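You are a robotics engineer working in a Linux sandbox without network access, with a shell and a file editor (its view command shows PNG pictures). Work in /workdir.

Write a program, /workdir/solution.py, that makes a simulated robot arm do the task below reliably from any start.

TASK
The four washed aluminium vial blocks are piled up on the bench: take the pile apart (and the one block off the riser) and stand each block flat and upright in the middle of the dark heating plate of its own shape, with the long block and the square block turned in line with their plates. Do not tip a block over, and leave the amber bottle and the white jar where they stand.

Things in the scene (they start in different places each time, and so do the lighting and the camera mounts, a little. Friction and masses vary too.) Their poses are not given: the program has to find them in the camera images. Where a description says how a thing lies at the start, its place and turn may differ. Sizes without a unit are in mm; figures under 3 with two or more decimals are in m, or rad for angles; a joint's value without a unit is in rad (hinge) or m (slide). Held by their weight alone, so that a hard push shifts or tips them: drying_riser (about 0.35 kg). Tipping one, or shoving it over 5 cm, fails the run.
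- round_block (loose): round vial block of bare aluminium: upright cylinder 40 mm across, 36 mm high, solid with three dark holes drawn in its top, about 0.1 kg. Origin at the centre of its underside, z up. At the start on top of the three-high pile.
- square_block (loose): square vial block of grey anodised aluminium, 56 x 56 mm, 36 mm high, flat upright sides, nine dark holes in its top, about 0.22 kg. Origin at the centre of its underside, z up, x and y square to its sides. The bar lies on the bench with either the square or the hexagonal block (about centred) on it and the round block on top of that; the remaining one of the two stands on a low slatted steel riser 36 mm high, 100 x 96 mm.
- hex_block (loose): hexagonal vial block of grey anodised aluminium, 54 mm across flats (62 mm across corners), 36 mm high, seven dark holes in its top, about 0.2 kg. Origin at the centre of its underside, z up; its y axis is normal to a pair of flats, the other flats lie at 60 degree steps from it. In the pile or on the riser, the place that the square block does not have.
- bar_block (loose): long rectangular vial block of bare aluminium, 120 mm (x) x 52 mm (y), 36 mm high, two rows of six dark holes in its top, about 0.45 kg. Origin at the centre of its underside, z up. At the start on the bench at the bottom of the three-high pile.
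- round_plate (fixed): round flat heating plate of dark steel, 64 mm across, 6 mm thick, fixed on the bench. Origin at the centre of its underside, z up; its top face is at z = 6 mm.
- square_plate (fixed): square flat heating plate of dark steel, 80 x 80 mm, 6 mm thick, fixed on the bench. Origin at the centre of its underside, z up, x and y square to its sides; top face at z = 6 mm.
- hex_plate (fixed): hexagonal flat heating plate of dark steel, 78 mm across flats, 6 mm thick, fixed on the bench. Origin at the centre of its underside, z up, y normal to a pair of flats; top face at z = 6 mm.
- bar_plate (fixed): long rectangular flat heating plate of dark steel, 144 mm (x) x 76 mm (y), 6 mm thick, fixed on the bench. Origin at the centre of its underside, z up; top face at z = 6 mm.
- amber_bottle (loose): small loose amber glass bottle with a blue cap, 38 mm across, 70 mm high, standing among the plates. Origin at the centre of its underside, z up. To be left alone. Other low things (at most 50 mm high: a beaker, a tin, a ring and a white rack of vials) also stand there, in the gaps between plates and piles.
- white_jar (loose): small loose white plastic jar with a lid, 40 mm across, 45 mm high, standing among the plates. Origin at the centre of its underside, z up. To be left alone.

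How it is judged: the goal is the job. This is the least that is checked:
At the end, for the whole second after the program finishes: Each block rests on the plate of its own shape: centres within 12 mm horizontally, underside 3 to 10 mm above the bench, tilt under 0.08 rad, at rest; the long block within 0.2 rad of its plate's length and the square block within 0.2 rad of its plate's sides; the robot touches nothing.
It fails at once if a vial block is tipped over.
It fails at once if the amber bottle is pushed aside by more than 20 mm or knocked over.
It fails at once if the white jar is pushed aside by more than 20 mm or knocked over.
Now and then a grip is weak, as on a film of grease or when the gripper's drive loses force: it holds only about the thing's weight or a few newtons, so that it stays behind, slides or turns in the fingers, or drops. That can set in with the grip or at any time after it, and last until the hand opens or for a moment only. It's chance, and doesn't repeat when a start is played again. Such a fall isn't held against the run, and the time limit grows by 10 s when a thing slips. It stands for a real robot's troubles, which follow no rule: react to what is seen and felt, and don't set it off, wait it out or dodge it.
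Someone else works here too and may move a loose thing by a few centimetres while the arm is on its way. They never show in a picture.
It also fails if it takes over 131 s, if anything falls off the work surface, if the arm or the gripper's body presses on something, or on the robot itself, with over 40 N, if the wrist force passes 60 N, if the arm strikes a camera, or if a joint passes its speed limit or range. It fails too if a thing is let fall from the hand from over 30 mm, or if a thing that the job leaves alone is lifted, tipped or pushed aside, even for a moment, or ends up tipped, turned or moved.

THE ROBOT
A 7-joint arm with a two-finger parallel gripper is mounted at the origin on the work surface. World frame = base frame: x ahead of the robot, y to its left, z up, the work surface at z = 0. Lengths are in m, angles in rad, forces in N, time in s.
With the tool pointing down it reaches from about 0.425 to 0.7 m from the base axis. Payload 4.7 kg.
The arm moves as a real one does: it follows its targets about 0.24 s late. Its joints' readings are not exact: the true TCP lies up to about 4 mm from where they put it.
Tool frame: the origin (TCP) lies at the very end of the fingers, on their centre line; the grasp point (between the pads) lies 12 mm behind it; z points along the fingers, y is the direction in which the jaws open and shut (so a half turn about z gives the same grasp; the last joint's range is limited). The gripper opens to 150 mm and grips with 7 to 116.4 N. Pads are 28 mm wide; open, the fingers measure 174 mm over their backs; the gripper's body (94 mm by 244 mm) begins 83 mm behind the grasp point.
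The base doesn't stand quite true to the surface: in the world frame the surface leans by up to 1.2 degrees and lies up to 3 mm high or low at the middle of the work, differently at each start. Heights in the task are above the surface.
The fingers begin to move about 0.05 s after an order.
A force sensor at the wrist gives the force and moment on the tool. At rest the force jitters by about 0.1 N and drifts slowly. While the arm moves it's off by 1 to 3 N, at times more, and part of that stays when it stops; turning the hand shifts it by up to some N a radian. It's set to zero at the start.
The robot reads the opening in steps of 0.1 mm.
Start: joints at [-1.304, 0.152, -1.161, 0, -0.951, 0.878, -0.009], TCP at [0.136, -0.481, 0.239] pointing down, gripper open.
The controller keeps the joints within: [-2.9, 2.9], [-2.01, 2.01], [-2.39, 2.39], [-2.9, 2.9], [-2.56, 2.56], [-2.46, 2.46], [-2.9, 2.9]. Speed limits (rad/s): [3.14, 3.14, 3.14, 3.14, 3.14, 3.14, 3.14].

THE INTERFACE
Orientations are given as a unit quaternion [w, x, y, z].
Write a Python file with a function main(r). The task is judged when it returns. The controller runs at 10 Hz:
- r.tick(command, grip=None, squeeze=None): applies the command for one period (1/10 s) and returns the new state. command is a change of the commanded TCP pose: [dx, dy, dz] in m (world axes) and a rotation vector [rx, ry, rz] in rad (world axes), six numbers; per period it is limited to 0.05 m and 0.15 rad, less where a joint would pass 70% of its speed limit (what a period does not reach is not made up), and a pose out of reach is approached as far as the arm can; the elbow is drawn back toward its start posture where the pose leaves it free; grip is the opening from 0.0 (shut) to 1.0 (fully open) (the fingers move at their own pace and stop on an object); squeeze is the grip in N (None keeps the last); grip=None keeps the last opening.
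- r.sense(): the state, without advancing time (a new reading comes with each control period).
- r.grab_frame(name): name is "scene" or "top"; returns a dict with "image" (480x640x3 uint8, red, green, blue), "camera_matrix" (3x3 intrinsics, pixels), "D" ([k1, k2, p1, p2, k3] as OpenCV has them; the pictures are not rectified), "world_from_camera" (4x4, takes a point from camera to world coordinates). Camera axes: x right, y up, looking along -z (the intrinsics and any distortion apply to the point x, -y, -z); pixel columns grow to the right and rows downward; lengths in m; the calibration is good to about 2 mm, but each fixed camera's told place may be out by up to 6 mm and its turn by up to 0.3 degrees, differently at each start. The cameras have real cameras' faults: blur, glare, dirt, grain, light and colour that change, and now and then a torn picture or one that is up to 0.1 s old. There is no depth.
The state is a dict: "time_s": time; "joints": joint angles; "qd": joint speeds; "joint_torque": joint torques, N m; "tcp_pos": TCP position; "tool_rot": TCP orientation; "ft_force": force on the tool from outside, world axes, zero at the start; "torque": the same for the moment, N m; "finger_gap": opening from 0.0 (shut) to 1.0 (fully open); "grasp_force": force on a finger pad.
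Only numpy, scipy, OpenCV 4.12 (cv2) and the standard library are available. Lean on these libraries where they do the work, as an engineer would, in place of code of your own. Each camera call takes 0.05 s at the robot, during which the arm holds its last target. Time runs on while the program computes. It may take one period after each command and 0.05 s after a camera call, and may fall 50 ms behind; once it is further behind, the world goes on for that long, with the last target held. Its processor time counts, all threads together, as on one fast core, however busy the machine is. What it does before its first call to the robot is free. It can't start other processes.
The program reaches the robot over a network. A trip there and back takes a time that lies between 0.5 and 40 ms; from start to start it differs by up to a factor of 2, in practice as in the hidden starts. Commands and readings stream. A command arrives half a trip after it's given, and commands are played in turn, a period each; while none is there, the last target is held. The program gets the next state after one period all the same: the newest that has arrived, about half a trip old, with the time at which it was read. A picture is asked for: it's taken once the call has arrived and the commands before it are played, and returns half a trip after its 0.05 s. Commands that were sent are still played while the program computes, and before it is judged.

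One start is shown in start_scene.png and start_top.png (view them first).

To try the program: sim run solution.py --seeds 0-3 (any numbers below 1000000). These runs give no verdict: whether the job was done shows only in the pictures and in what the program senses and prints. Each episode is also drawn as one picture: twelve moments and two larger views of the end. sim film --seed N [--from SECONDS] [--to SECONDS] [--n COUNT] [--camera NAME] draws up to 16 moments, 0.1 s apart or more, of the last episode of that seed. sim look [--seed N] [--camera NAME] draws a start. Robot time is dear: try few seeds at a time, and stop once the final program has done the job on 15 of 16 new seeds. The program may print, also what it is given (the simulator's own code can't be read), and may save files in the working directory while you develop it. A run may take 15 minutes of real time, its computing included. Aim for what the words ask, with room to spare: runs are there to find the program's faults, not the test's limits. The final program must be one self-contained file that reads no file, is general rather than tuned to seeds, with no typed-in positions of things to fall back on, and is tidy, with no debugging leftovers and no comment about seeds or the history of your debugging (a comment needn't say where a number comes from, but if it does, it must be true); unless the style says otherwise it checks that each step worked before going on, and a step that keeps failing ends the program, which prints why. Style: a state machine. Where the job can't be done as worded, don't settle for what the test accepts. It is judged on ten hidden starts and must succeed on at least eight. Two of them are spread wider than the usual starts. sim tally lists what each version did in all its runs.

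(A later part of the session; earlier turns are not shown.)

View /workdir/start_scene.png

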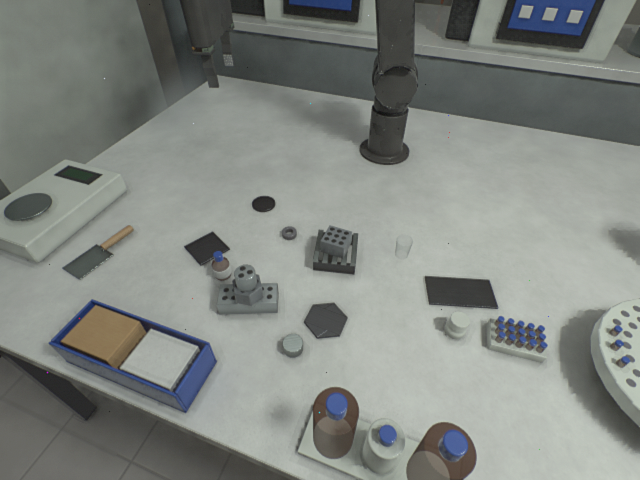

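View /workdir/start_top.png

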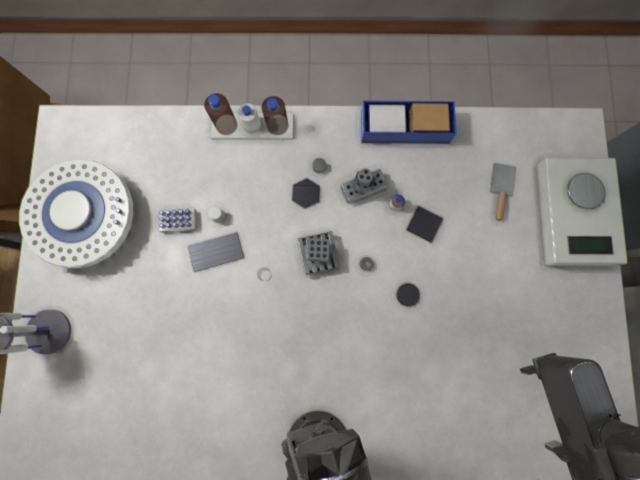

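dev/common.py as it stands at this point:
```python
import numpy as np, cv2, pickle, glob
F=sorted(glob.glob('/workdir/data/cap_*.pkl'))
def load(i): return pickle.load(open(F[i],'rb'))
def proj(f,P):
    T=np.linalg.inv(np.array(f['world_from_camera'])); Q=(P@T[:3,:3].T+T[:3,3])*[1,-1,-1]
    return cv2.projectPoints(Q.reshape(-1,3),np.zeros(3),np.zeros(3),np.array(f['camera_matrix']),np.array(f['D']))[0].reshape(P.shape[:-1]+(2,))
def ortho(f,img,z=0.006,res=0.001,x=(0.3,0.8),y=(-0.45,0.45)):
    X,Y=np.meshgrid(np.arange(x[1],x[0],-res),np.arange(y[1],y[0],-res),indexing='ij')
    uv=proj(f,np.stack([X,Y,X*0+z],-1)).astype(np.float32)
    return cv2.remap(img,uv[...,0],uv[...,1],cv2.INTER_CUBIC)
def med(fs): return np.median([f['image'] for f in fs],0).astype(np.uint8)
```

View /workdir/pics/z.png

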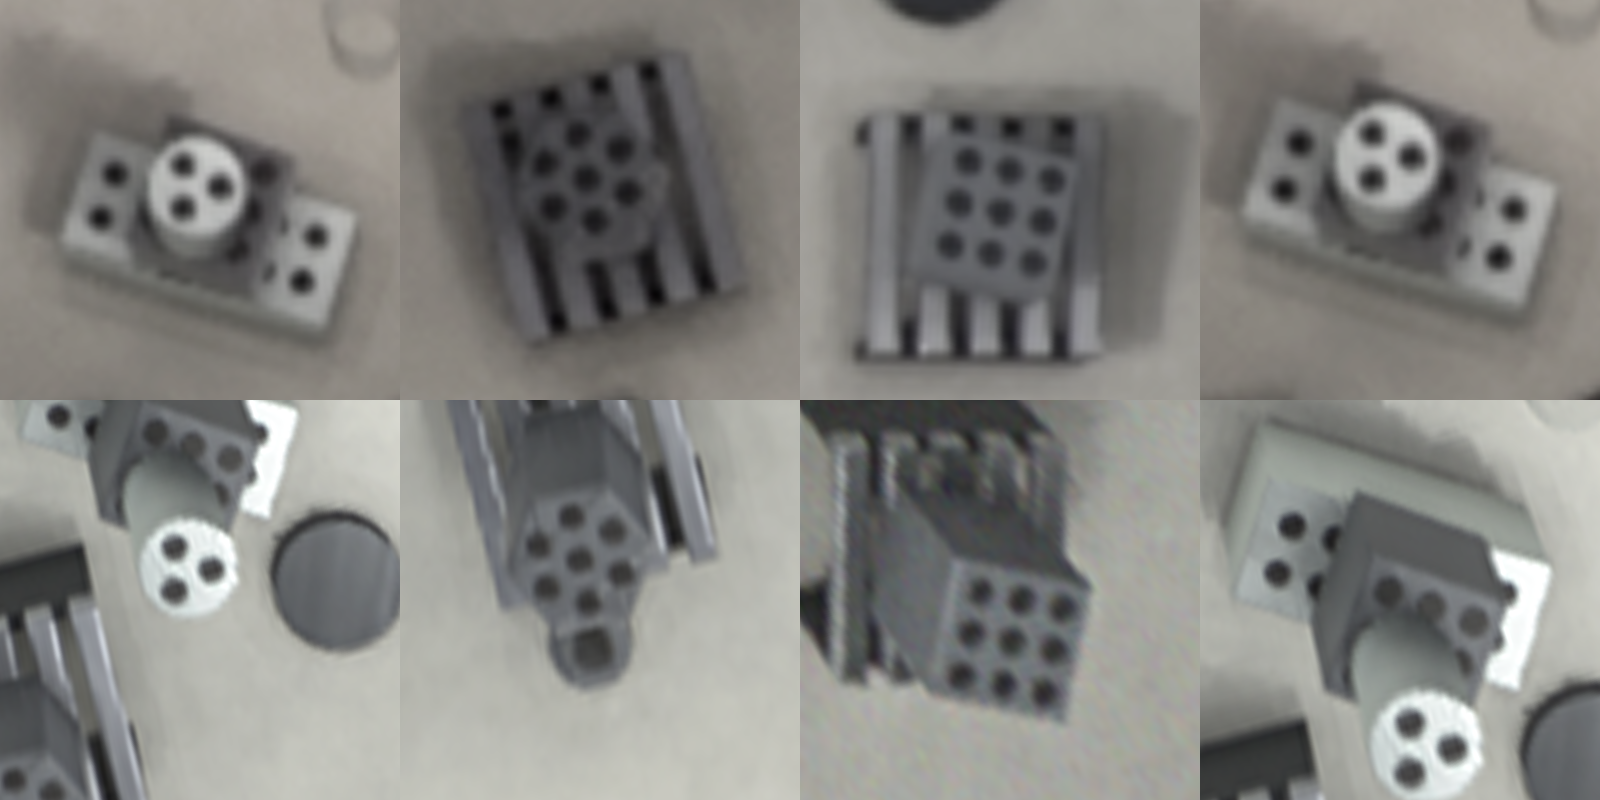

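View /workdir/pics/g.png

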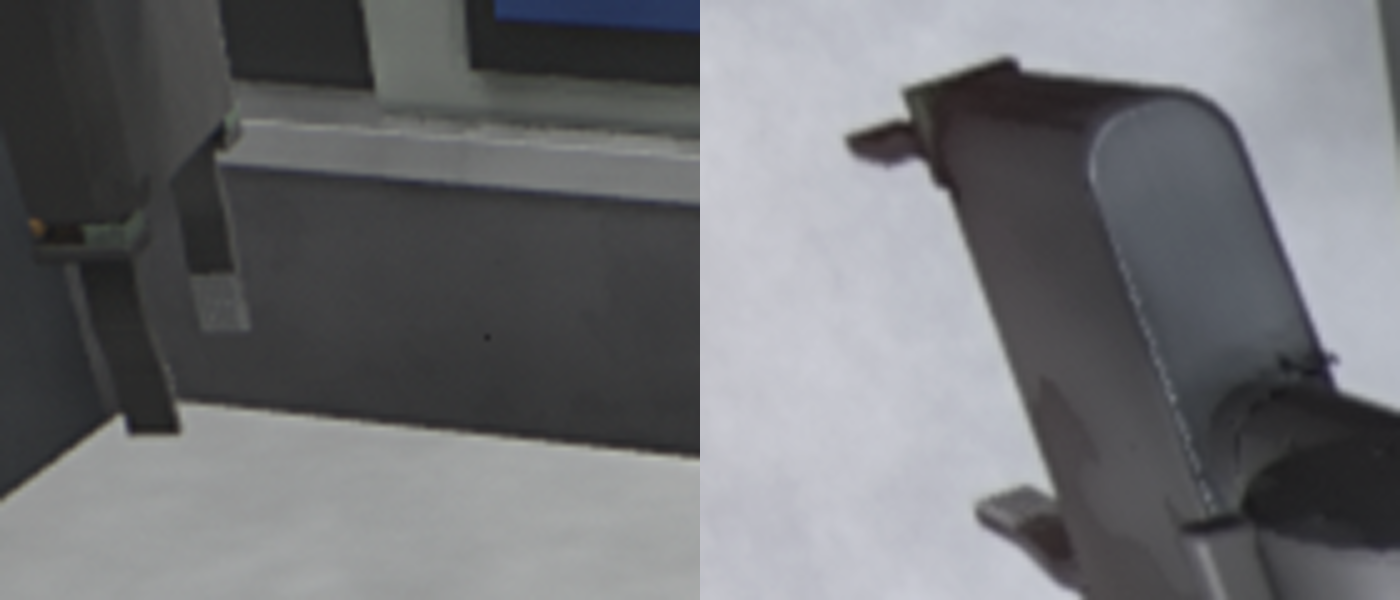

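```bash
cd /workdir/dev; cat > vision.py <<'E'
import math
from dataclasses import dataclass, field

import cv2
import numpy as np
from scipy.optimize import least_squares, minimize
from scipy.spatial.transform import Rotation

cv2.setNumThreads(1)

# ---------------------------------------------------------------- the things

BLOCK_HEIGHT = 0.036
PLATE_HEIGHT = 0.006
HOLE_RADIUS = 0.0055
WORK_RING = (0.33, 0.80)        # distances from the base between which things are looked for
WORK_SECTOR = math.radians(65)


def unit(angle):
    return np.stack([np.cos(angle), np.sin(angle)], -1)


def turn(points, angle):
    c, s = math.cos(angle), math.sin(angle)
    return points @ np.array([[c, s], [-s, c]])


def wrap(angle, period=2 * math.pi):
    return (angle + period / 2) % period - period / 2


def polygon(sides, across_flats):
    return unit(np.arange(sides) * 2 * math.pi / sides) * across_flats / 2 / math.cos(math.pi / sides)


def rectangle(length, width):
    return np.array([[1, 1], [-1, 1], [-1, -1], [1, -1]]) * [length / 2, width / 2]


def lattice(nx, ny, pitch_x, pitch_y):
    return np.array([[(i - (nx - 1) / 2) * pitch_x, (j - (ny - 1) / 2) * pitch_y]
                     for i in range(nx) for j in range(ny)])


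class Shape:
    """The top face of a block or plate: a convex outline, and holes if it is a block."""

    def __init__(self, corners, period, turns, holes=None):
        self.corners, self.period, self.holes = corners, period, holes
        self.yaws = np.arange(turns) * period / turns
        self.radius = np.linalg.norm(corners, axis=1).max()
        sides = np.roll(corners, -1, 0) - corners
        lengths = np.linalg.norm(sides, axis=1)
        self.normals = np.c_[sides[:, 1], -sides[:, 0]] / lengths[:, None]
        self.offsets = (self.normals * corners).sum(1)
        counts = np.maximum(1, (lengths / 0.003).astype(int))
        self.rim = np.vstack([c + s * ((np.arange(n) + 0.5) / n)[:, None]
                              for c, s, n in zip(corners, sides, counts)])
        self.rim_normals = np.repeat(self.normals, counts, 0)
        grid = lattice(81, 81, 0.0015, 0.0015)
        self.face = grid[self.distance(grid) < -0.002]

    def distance(self, points):
        """Signed distance from the outline, negative inside."""
        return (points @ self.normals.T - self.offsets).max(-1)

    def brightness(self, points):
        """How a block's top looks: 0 in the holes, 1 between them."""
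        nearest = np.linalg.norm(points[..., None, :] - self.holes, axis=-1).min(-1)
        return 0.5 + 0.5 * np.tanh((nearest - HOLE_RADIUS) / 0.002)


BLOCKS = {
    "round": Shape(polygon(36, 0.040), 2 * math.pi / 3, 8, unit(np.arange(3) * 2 * math.pi / 3) * 0.010),
    "square": Shape(rectangle(0.056, 0.056), math.pi / 2, 12, lattice(3, 3, 0.017, 0.017)),
    "hex": Shape(polygon(6, 0.054), math.pi / 3, 6,
                 np.vstack([[0, 0], unit((np.arange(6) + 0.5) * math.pi / 3) * 0.0175])),
    "bar": Shape(rectangle(0.120, 0.052), math.pi, 36, lattice(6, 2, 0.018, 0.019)),
}
PLATES = {
    "round": Shape(polygon(36, 0.064), 2 * math.pi, 1),
    "square": Shape(rectangle(0.080, 0.080), math.pi / 2, 12),
    "hex": Shape(polygon(6, 0.078), math.pi / 3, 8),
    "bar": Shape(rectangle(0.144, 0.076), math.pi, 36),
}

# ---------------------------------------------------------------- cameras


class Camera:
    """A fixed camera, with a correction to its told pose."""

    def __init__(self, frame):
        self.matrix = np.array(frame["camera_matrix"], float)
        self.distortion = np.array(frame["D"], float)
        self.told = np.array(frame["world_from_camera"], float)
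        self.correct(np.zeros(6))

    def correct(self, change):
        self.place = self.told[:3, 3] + change[:3]
        self.axes = Rotation.from_rotvec(change[3:]).as_matrix() @ self.told[:3, :3] * [1, -1, -1]

    def project(self, points):
        local = (points - self.place) @ self.axes
        x, y = local[..., 0] / local[..., 2], local[..., 1] / local[..., 2]
        k1, k2, p1, p2, k3 = self.distortion
        r2 = x * x + y * y
        radial = 1 + r2 * (k1 + r2 * (k2 + r2 * k3))
        u = x * radial + 2 * p1 * x * y + p2 * (r2 + 2 * x * x)
        v = y * radial + 2 * p2 * x * y + p1 * (r2 + 2 * y * y)
        return np.stack([u, v], -1) * np.diag(self.matrix)[:2] + self.matrix[:2, 2]


class Bench:
    """The plane of the work surface: height at the middle of the work, and slopes."""
    MIDDLE = np.array([0.55, 0.0])

    def __init__(self):
        self.plane = np.zeros(3)

    def z(self, xy):
        return self.plane[0] + (xy - self.MIDDLE) @ self.plane[1:]

    def normal(self):
        n = np.r_[-self.plane[1:], 1.0]
        return n / np.linalg.norm(n)

    def point(self, xy, height):
        """The world point `height` above the surface whose world x and y are `xy`."""
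        return np.concatenate([xy, (self.z(xy) + height)[..., None]], -1)


class Grid:
    """A raster over a patch of the bench; rows run along x, columns along y."""

    def __init__(self, centre, half, step):
        self.step = step
        self.size = 2 * np.ceil(np.broadcast_to(half, 2) / step).astype(int) + 1
        self.origin = np.asarray(centre) - self.size // 2 * step
        self.xy = self.origin + np.stack(np.indices(self.size), -1) * step

    def sample(self, raster, xy):
        cells = ((xy - self.origin) / self.step).astype(np.float32).reshape(1, -1, 2)
        return cv2.remap(raster, cells[..., 1], cells[..., 0], cv2.INTER_LINEAR,
                         borderMode=cv2.BORDER_REPLICATE)[0]

    def in_work_area(self):
        x, y = self.xy[..., 0], self.xy[..., 1]
        radius = np.hypot(x, y)
        return (radius > WORK_RING[0]) & (radius < WORK_RING[1]) & (np.abs(np.arctan2(y, x)) < WORK_SECTOR)


def whole_bench(step):
    return Grid((0.48, 0.0), np.array([0.38, 0.66]), step)


class View:
    """What one camera sees at one moment."""

    def __init__(self, camera, bench, images):
        self.camera, self.bench = camera, bench
        greys = np.array([cv2.cvtColor(image, cv2.COLOR_RGB2GRAY) for image in images], np.float32)
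        if len(greys) > 2:      # dropping each pixel's extremes gets rid of a torn picture
            self.grey = (greys.sum(0) - greys.max(0) - greys.min(0)) / (len(greys) - 2)
        else:
            self.grey = greys.mean(0)

    def rectify(self, grid, height):
        """The picture as it would lie on a plane `height` above the bench."""
        pixels = self.camera.project(self.bench.point(grid.xy, height)).astype(np.float32)
        return cv2.remap(self.grey, pixels[..., 0], pixels[..., 1], cv2.INTER_CUBIC,
                         borderMode=cv2.BORDER_REPLICATE)


def edges(picture, step, softness):
    """Gradient of log brightness, squashed to length 1 where it exceeds `softness` (per m)."""
    smooth = cv2.GaussianBlur(np.log(np.maximum(picture, 0) + 15), (0, 0), max(0.6, 0.0012 / step))
    gradient = np.dstack(np.gradient(smooth, step))
    return gradient / np.sqrt((gradient ** 2).sum(-1, keepdims=True) + softness ** 2)


def maximise(score, start):
    """Polish a pose (x, y, yaw)."""
    simplex = start + np.vstack([np.zeros(3), np.diag([0.0015, 0.0015, 0.05])])
    best = minimize(lambda pose: -score(pose), start, method="Nelder-Mead",
                    options=dict(initial_simplex=simplex, xatol=2e-3, fatol=2e-4, maxfev=120))
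    return best.x, -best.fun


@dataclass
class Sighting:
    """Where a top face is: the fused pose, and each camera's own pose, pixel and score."""
    xy: np.ndarray
    yaw: float
    height: float
    score: float
    poses: dict = field(default_factory=dict)
    pixels: dict = field(default_factory=dict)
    scores: dict = field(default_factory=dict)


def plate_scores(view, grid, shape):
    """For each cell and yaw: how much it looks like a dark outline round a plain face."""
    field_ = edges(view.rectify(grid, PLATE_HEIGHT), grid.step, 12.0)
    features = np.dstack([field_, (field_ ** 2).sum(-1)]).astype(np.float32)
    stencil = Grid((0, 0), shape.radius + 0.004, grid.step)
    layers = []
    for yaw in shape.yaws:
        distance = shape.distance(turn(stencil.xy, -yaw))
        rim = np.exp(-(distance / grid.step) ** 2)
        inside = distance < -0.008
        template = np.dstack([*(np.array(np.gradient(distance, grid.step)) * rim / rim.sum()),
                              -0.5 * inside / inside.sum()])
        layers.append(cv2.matchTemplate(features, template.astype(np.float32), cv2.TM_CCORR))
    return np.pad(layers, ((0, 0), *[(n // 2, n // 2) for n in stencil.size]))


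def fit_plate(view, shape, start, height):
    """Fit the plate's silhouette: its top edge at the back and its bottom edge at the front."""
    grid = Grid(start[:2], shape.radius + 0.02, 0.001)
    picture = view.rectify(grid, height)
    field_ = edges(cv2.GaussianBlur(picture, (0, 0), 0.5), grid.step, 1e4).astype(np.float32)
    sight = view.camera.place - view.bench.point(start[:2], height)
    foot = sight[:2] / sight[2] * PLATE_HEIGHT
    gradient = np.dstack(np.gradient(cv2.GaussianBlur(picture, (0, 0), 1.2))).astype(np.float32)

    def score(pose):
        normals = turn(shape.rim_normals, pose[2])
        rim = turn(shape.rim, pose[2]) + pose[:2] + np.outer(normals @ foot > 0, foot)
        return np.sqrt(np.maximum((grid.sample(gradient, rim) * normals).sum(1), 0)).mean()

    return maximise(score, start)


def block_scores(view, grid, shape, height):
    """For each cell and yaw: the correlation with the block's pattern of holes."""
    picture = view.rectify(grid, height)
    picture -= picture.mean()
    stencil = Grid((0, 0), shape.radius, grid.step)
    layers = []
    for yaw in shape.yaws:
        local = turn(stencil.xy, -yaw)
        face = shape.distance(local) < -0.002
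        weights = (face / face.sum()).astype(np.float32)
        pattern = shape.brightness(local)
        pattern = (pattern - pattern[face].mean()) / pattern[face].std()
        mean = cv2.filter2D(picture, -1, weights)
        variance = cv2.filter2D(picture ** 2, -1, weights) - mean ** 2
        layers.append(cv2.filter2D(picture, -1, (pattern * weights).astype(np.float32))
                      / np.sqrt(np.maximum(variance, 0) + 4.0))
    return np.array(layers)


def fit_block(view, shape, start, height):
    grid = Grid(start[:2], shape.radius + 0.015, 0.001)
    picture = view.rectify(grid, height)
    pattern = shape.brightness(shape.face)
    pattern = (pattern - pattern.mean()) / pattern.std()

    def score(pose):
        seen = grid.sample(picture, turn(shape.face, pose[2]) + pose[:2])
        return (seen * pattern).mean() / math.sqrt(seen.var() + 4.0)

    return maximise(score, start)


def locate(views, grid, shape, height, slack, allowed=True):
    """The best place for `shape` on which the cameras agree to within `slack`."""
    is_plate = shape.holes is None
    maps = {name: plate_scores(view, grid, shape) if is_plate else block_scores(view, grid, shape, height)
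            for name, view in views.items()}
    reach = int(round(slack / 2 / grid.step))
    window = np.ones((2 * reach + 1,) * 2, np.uint8)
    total = sum(np.array([cv2.dilate(layer, window) for layer in layers]) for layers in maps.values())
    turn_index, row, column = np.unravel_index((total * (grid.in_work_area() & allowed)).argmax(), total.shape)
    rows, columns = slice(max(row - reach, 0), row + reach + 1), slice(max(column - reach, 0), column + reach + 1)
    found = Sighting(grid.xy[row, column], shape.yaws[turn_index], height, 0.0)
    for name, view in views.items():
        near = maps[name][turn_index, rows, columns]
        start = np.r_[grid.xy[rows, columns][np.unravel_index(near.argmax(), near.shape)], found.yaw]
        pose, score = (fit_plate if is_plate else fit_block)(view, shape, start, height)
        found.poses[name] = pose
        found.scores[name] = float(near.max()) if is_plate else score
        found.pixels[name] = view.camera.project(view.bench.point(pose[:2], height))
    found.score = np.mean(list(found.scores.values()))
    return found
E
cat > t1.py <<'E'
from common import *
from vision import *
import time,sys
def draw(f,img,v,sh,pose,h,col):
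    P=v.bench.point(turn(sh.corners,pose[2])+pose[:2],h)
    cv2.polylines(img,[np.round(((v.camera.project(P)+.5)*2-.5)*16).astype(np.int32)],True,col,1,cv2.LINE_AA,4)
ims=[]
for i in range(len(F)):
    d=load(i); b=Bench(); t=time.process_time()
    views={n:View(Camera(d[n][0]),b,[f['image'] for f in d[n]]) for n in d}
    im={n:cv2.resize(med(d[n]),None,fx=2,fy=2,interpolation=cv2.INTER_CUBIC) for n in d}
    s=''
    g=whole_bench(.003)
    res=[(sh,locate(views,g,sh,.006,.03)) for k,sh in PLATES.items()]
    t1=time.process_time()
    g=whole_bench(.002)
    res+=[(BLOCKS[k],locate(views,g,BLOCKS[k],h,.03)) for k,h in (('round',.108),('square',.072),('hex',.072))]
    for sh,f in res:
        dd=(f.poses['scene']-f.poses['top'])
        s+='| %.2f %.2f %3.0f %3.0f %2.0f'%(f.scores['top'],f.scores['scene'],dd[0]*1e3,dd[1]*1e3,np.degrees(dd[2]) if len(sh.corners)<10 else 0)
        for n in d: draw(None,im[n],views[n],sh,f.poses[n],f.height,(255,0,0))
    print('%2d'%i,s,'%.1f %.1f'%(t1-t,time.process_time()-t1))
    ims.append(np.hstack([im['top'][260:680,280:1000],im['scene'][340:760,200:1120]]))
for g in range(6): cv2.imwrite(f'/workdir/pics/d{g}.png',np.vstack(ims[g*4:g*4+4])[...,::-1])
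E
OMP_NUM_THREADS=1 OPENBLAS_NUM_THREADS=1 python3 t1.py
```

```text
 0 | 0.95 0.84  11  -5  0| 0.94 0.89  12  -6  1| 0.89 0.53   7 -10 -0| 0.95 0.58  11  -8  0| 0.97 0.92  11  -6  0| 0.33 0.57  38 -29  5| 0.95 0.73  10 -10 -0 1.2 1.3
 1 | 0.95 0.86 -11  -3  0| 0.80 0.65 -19  -1  1| 0.92 0.83 -13  -4 -0| 0.78 0.79 -26  -0  1| 0.98 0.98 -17  -5  0| 0.98 0.97 -12  -5  1| 0.53 0.48   4 -12 -6 1.2 1.4
 2 | 0.95 0.66  -1   3  0| 0.93 0.85  -3  -6  1| 0.92 0.78  -7   4 -0| 0.95 0.78   0  -0  0| 0.99 0.95 -10  -0  0| 0.69 0.52  31  29  4| 0.95 0.76  -4  -0 -0 1.3 1.5
 3 | 0.88 0.93  -1   4  0| 0.85 0.94   1   3 -0| 0.89 0.87   5   5 -0| 0.94 0.91   8  10  0| 0.97 0.92   4   6  0| 0.97 0.96   6   2  0| 0.48 0.42 -13   6 -7 1.3 1.5
 4 | 0.83 0.92  -7   4  0| 0.83 0.89   1  11  0| 0.82 0.86  -3   7 -0| 0.88 0.93  -6   4  1| 0.98 0.95  -8   1  0| 0.97 0.97 -11   1  1| 0.43 0.48 -12  30 13 1.3 1.5
 5 | 0.80 0.81  -9  -2  0| 0.93 0.85   9  -0  1| 0.93 0.81   2  -2 -0| 0.92 0.77  -2  -3  1| 0.97 0.97  -3  -1  0| 0.98 0.94  10  -3  1| 0.64 0.44 -29 -11  3 1.3 1.5
 6 | 0.95 0.70   6   3  0| 0.92 0.91   8   0  0| 0.65 0.57   9   0  0| 0.91 0.63   5   3 -0| 0.97 0.96   7   3  0| 0.53 0.35  28   0 -1| 0.95 0.95   7   3 -0 1.3 1.5
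 7 | 0.94 0.88  -0   5  0| 0.92 0.88  -9   6  0| 0.84 0.86  -4   3 -0| 0.95 0.92   2   8  1| 0.97 0.98  -6   2  0| 0.86 0.60  37  27 -1| 0.97 0.97  -9   6  0 1.4 1.5
 8 | 0.84 0.82  -1   3  0| 0.87 0.74   3   1  0| 0.84 0.81   2   2  1| 0.89 0.86  -1   0  0| 0.98 0.95  -3   1  0| 0.97 0.78   3   2  0| 0.41 0.51  33  21  2 1.4 1.5
 9 | 0.89 0.76  -8   1  0| 0.85 0.90  -7   3  0| 0.86 0.89  -7   2  0| 0.88 0.90  -8   1  1| 0.96 0.96  -9  -0  0| 0.61 0.53  32  20  1| 0.96 0.96  -9   0  0 1.3 1.4
10 | 0.95 0.77   8  -2  0| 0.94 0.77   5  -2 -0| 0.95 0.84   9  -2 -0| 0.93 0.89  11  -3 -0| 0.97 0.98   5  -2  0| 0.67 0.51  30  11  6| 0.96 0.85   8  -2 -0 1.3 1.4
11 | 0.91 0.32  -7   5  0| 0.92 0.91  -0   4  1| 0.85 0.79   5   5  1| 0.95 0.51  -1   5  1| 0.97 0.97   2   5  0| 0.98 0.97   1   4  1| 0.43 0.49  -2  22 -5 1.4 1.4
12 | 0.96 0.93   2  -2  0| 0.90 0.46   7  -2 -2| 0.89 0.80   5  -1 -0| 0.93 0.89  12  -4  0| 0.95 0.89   1  -1  0| 0.48 0.45  20  -4  3| 0.97 0.96   2  -2 -0 1.3 1.5
13 | 0.67 0.87  -9  -3  0| 0.88 0.88  -6  -1 -0| 0.86 0.89  -8  -3 -0| 0.89 0.89  -7  -2 -0| 0.95 0.94 -11  -3  0| 0.98 0.97  -7  -1 -0| 0.43 0.46  16  15  4 1.5 1.5
14 | 0.95 0.85   4  -3  0| 0.93 0.79   6  -2  0| 0.90 0.83   3  -2  0| 0.94 0.89   3  -2 -0| 0.99 0.85   4  -0  0| 0.96 0.98   1  -2  0| 0.66 0.30  -5  34  2 1.5 1.6
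15 | 0.94 0.91   0  -3  0| 0.93 0.88   4  -2 -0| 0.68 0.84  11   8  1| 0.92 0.93  -2  -3  0| 0.96 0.77  12   6  0| 0.95 0.97   5  -0  1| 0.45 0.41  32   8 -10 1.5 1.5
16 | 0.88 0.90   7  10  0| 0.86 0.75   5  13 -0| 0.85 0.87   9   9 -1| 0.88 0.87   9   9 -0| 0.98 0.98   6  11  0| 0.62 0.67  41 -17 -0| 0.88 0.94   5  13  1 1.4 1.5
17 | 0.94 0.93   9  -6  0| 0.91 0.92  11  -6  0| 0.85 0.83   6  -7  0| 0.89 0.66   2  -5  1| 0.98 0.98  14  -4  0| 0.44 0.37  12  11 -3| 0.96 0.95  16  -3  1 1.5 1.7
18 | 0.95 0.89   8   6  0| 0.92 0.91   2   1 -0| 0.86 0.64   3   1 -0| 0.94 0.90   5   4 -0| 0.98 0.95   6   3  0| 0.97 0.82   1  -0 -0| 0.55 0.41 -21 -17 -10 1.5 1.6
19 | 0.85 0.65  -3   3  0| 0.91 0.88   4   2 -1| 0.87 0.87   5   2 -0| 0.92 0.73  -0   1 -1| 0.98 0.97   7   0  0| 0.60 0.65  30  -1 -0| 0.96 0.43  -5   1 -2 1.5 1.7
20 | 0.97 0.91  -9  -4  0| 0.86 0.85  -4  -4 -0| 0.90 0.91 -11  -3 -0| 0.94 0.89 -10  -2  0| 0.98 0.98  -9  -4  0| 0.98 0.98  -7  -5  0| 0.54 0.41  -6  -4  0 1.5 1.6
21 | 0.96 0.73 -12  -9  0| 0.91 0.92  -8  -7  0| 0.88 0.91 -11  -8 -0| 0.93 0.88 -14  -9 -0| 0.97 0.91 -11  -8  0| 0.85 0.63  33  16 -1| 0.96 0.96 -11  -7 -0 1.7 1.7
22 | 0.88 0.92  -1   7  0| 0.69 0.72   3   9  0| 0.81 0.88  -0   6 -0| 0.91 0.93  -0   7  0| 0.98 0.93  -2   7  0| 0.77 0.21  -1  26 -4| 0.96 0.97  -0   5 -0 1.6 1.8
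23 | 0.94 0.93  -4   7  0| 0.95 0.92  -3   7 -0| 0.84 0.80  -7   6 -0| 0.71 0.90  -7   6 -0| 0.96 0.97 -10   4  0| 0.97 0.97  -1   6 -0| 0.51 0.46 -19  -1 -3 1.7 1.8
```

View /workdir/pics/d2.png

View /workdir/pics/d4.png

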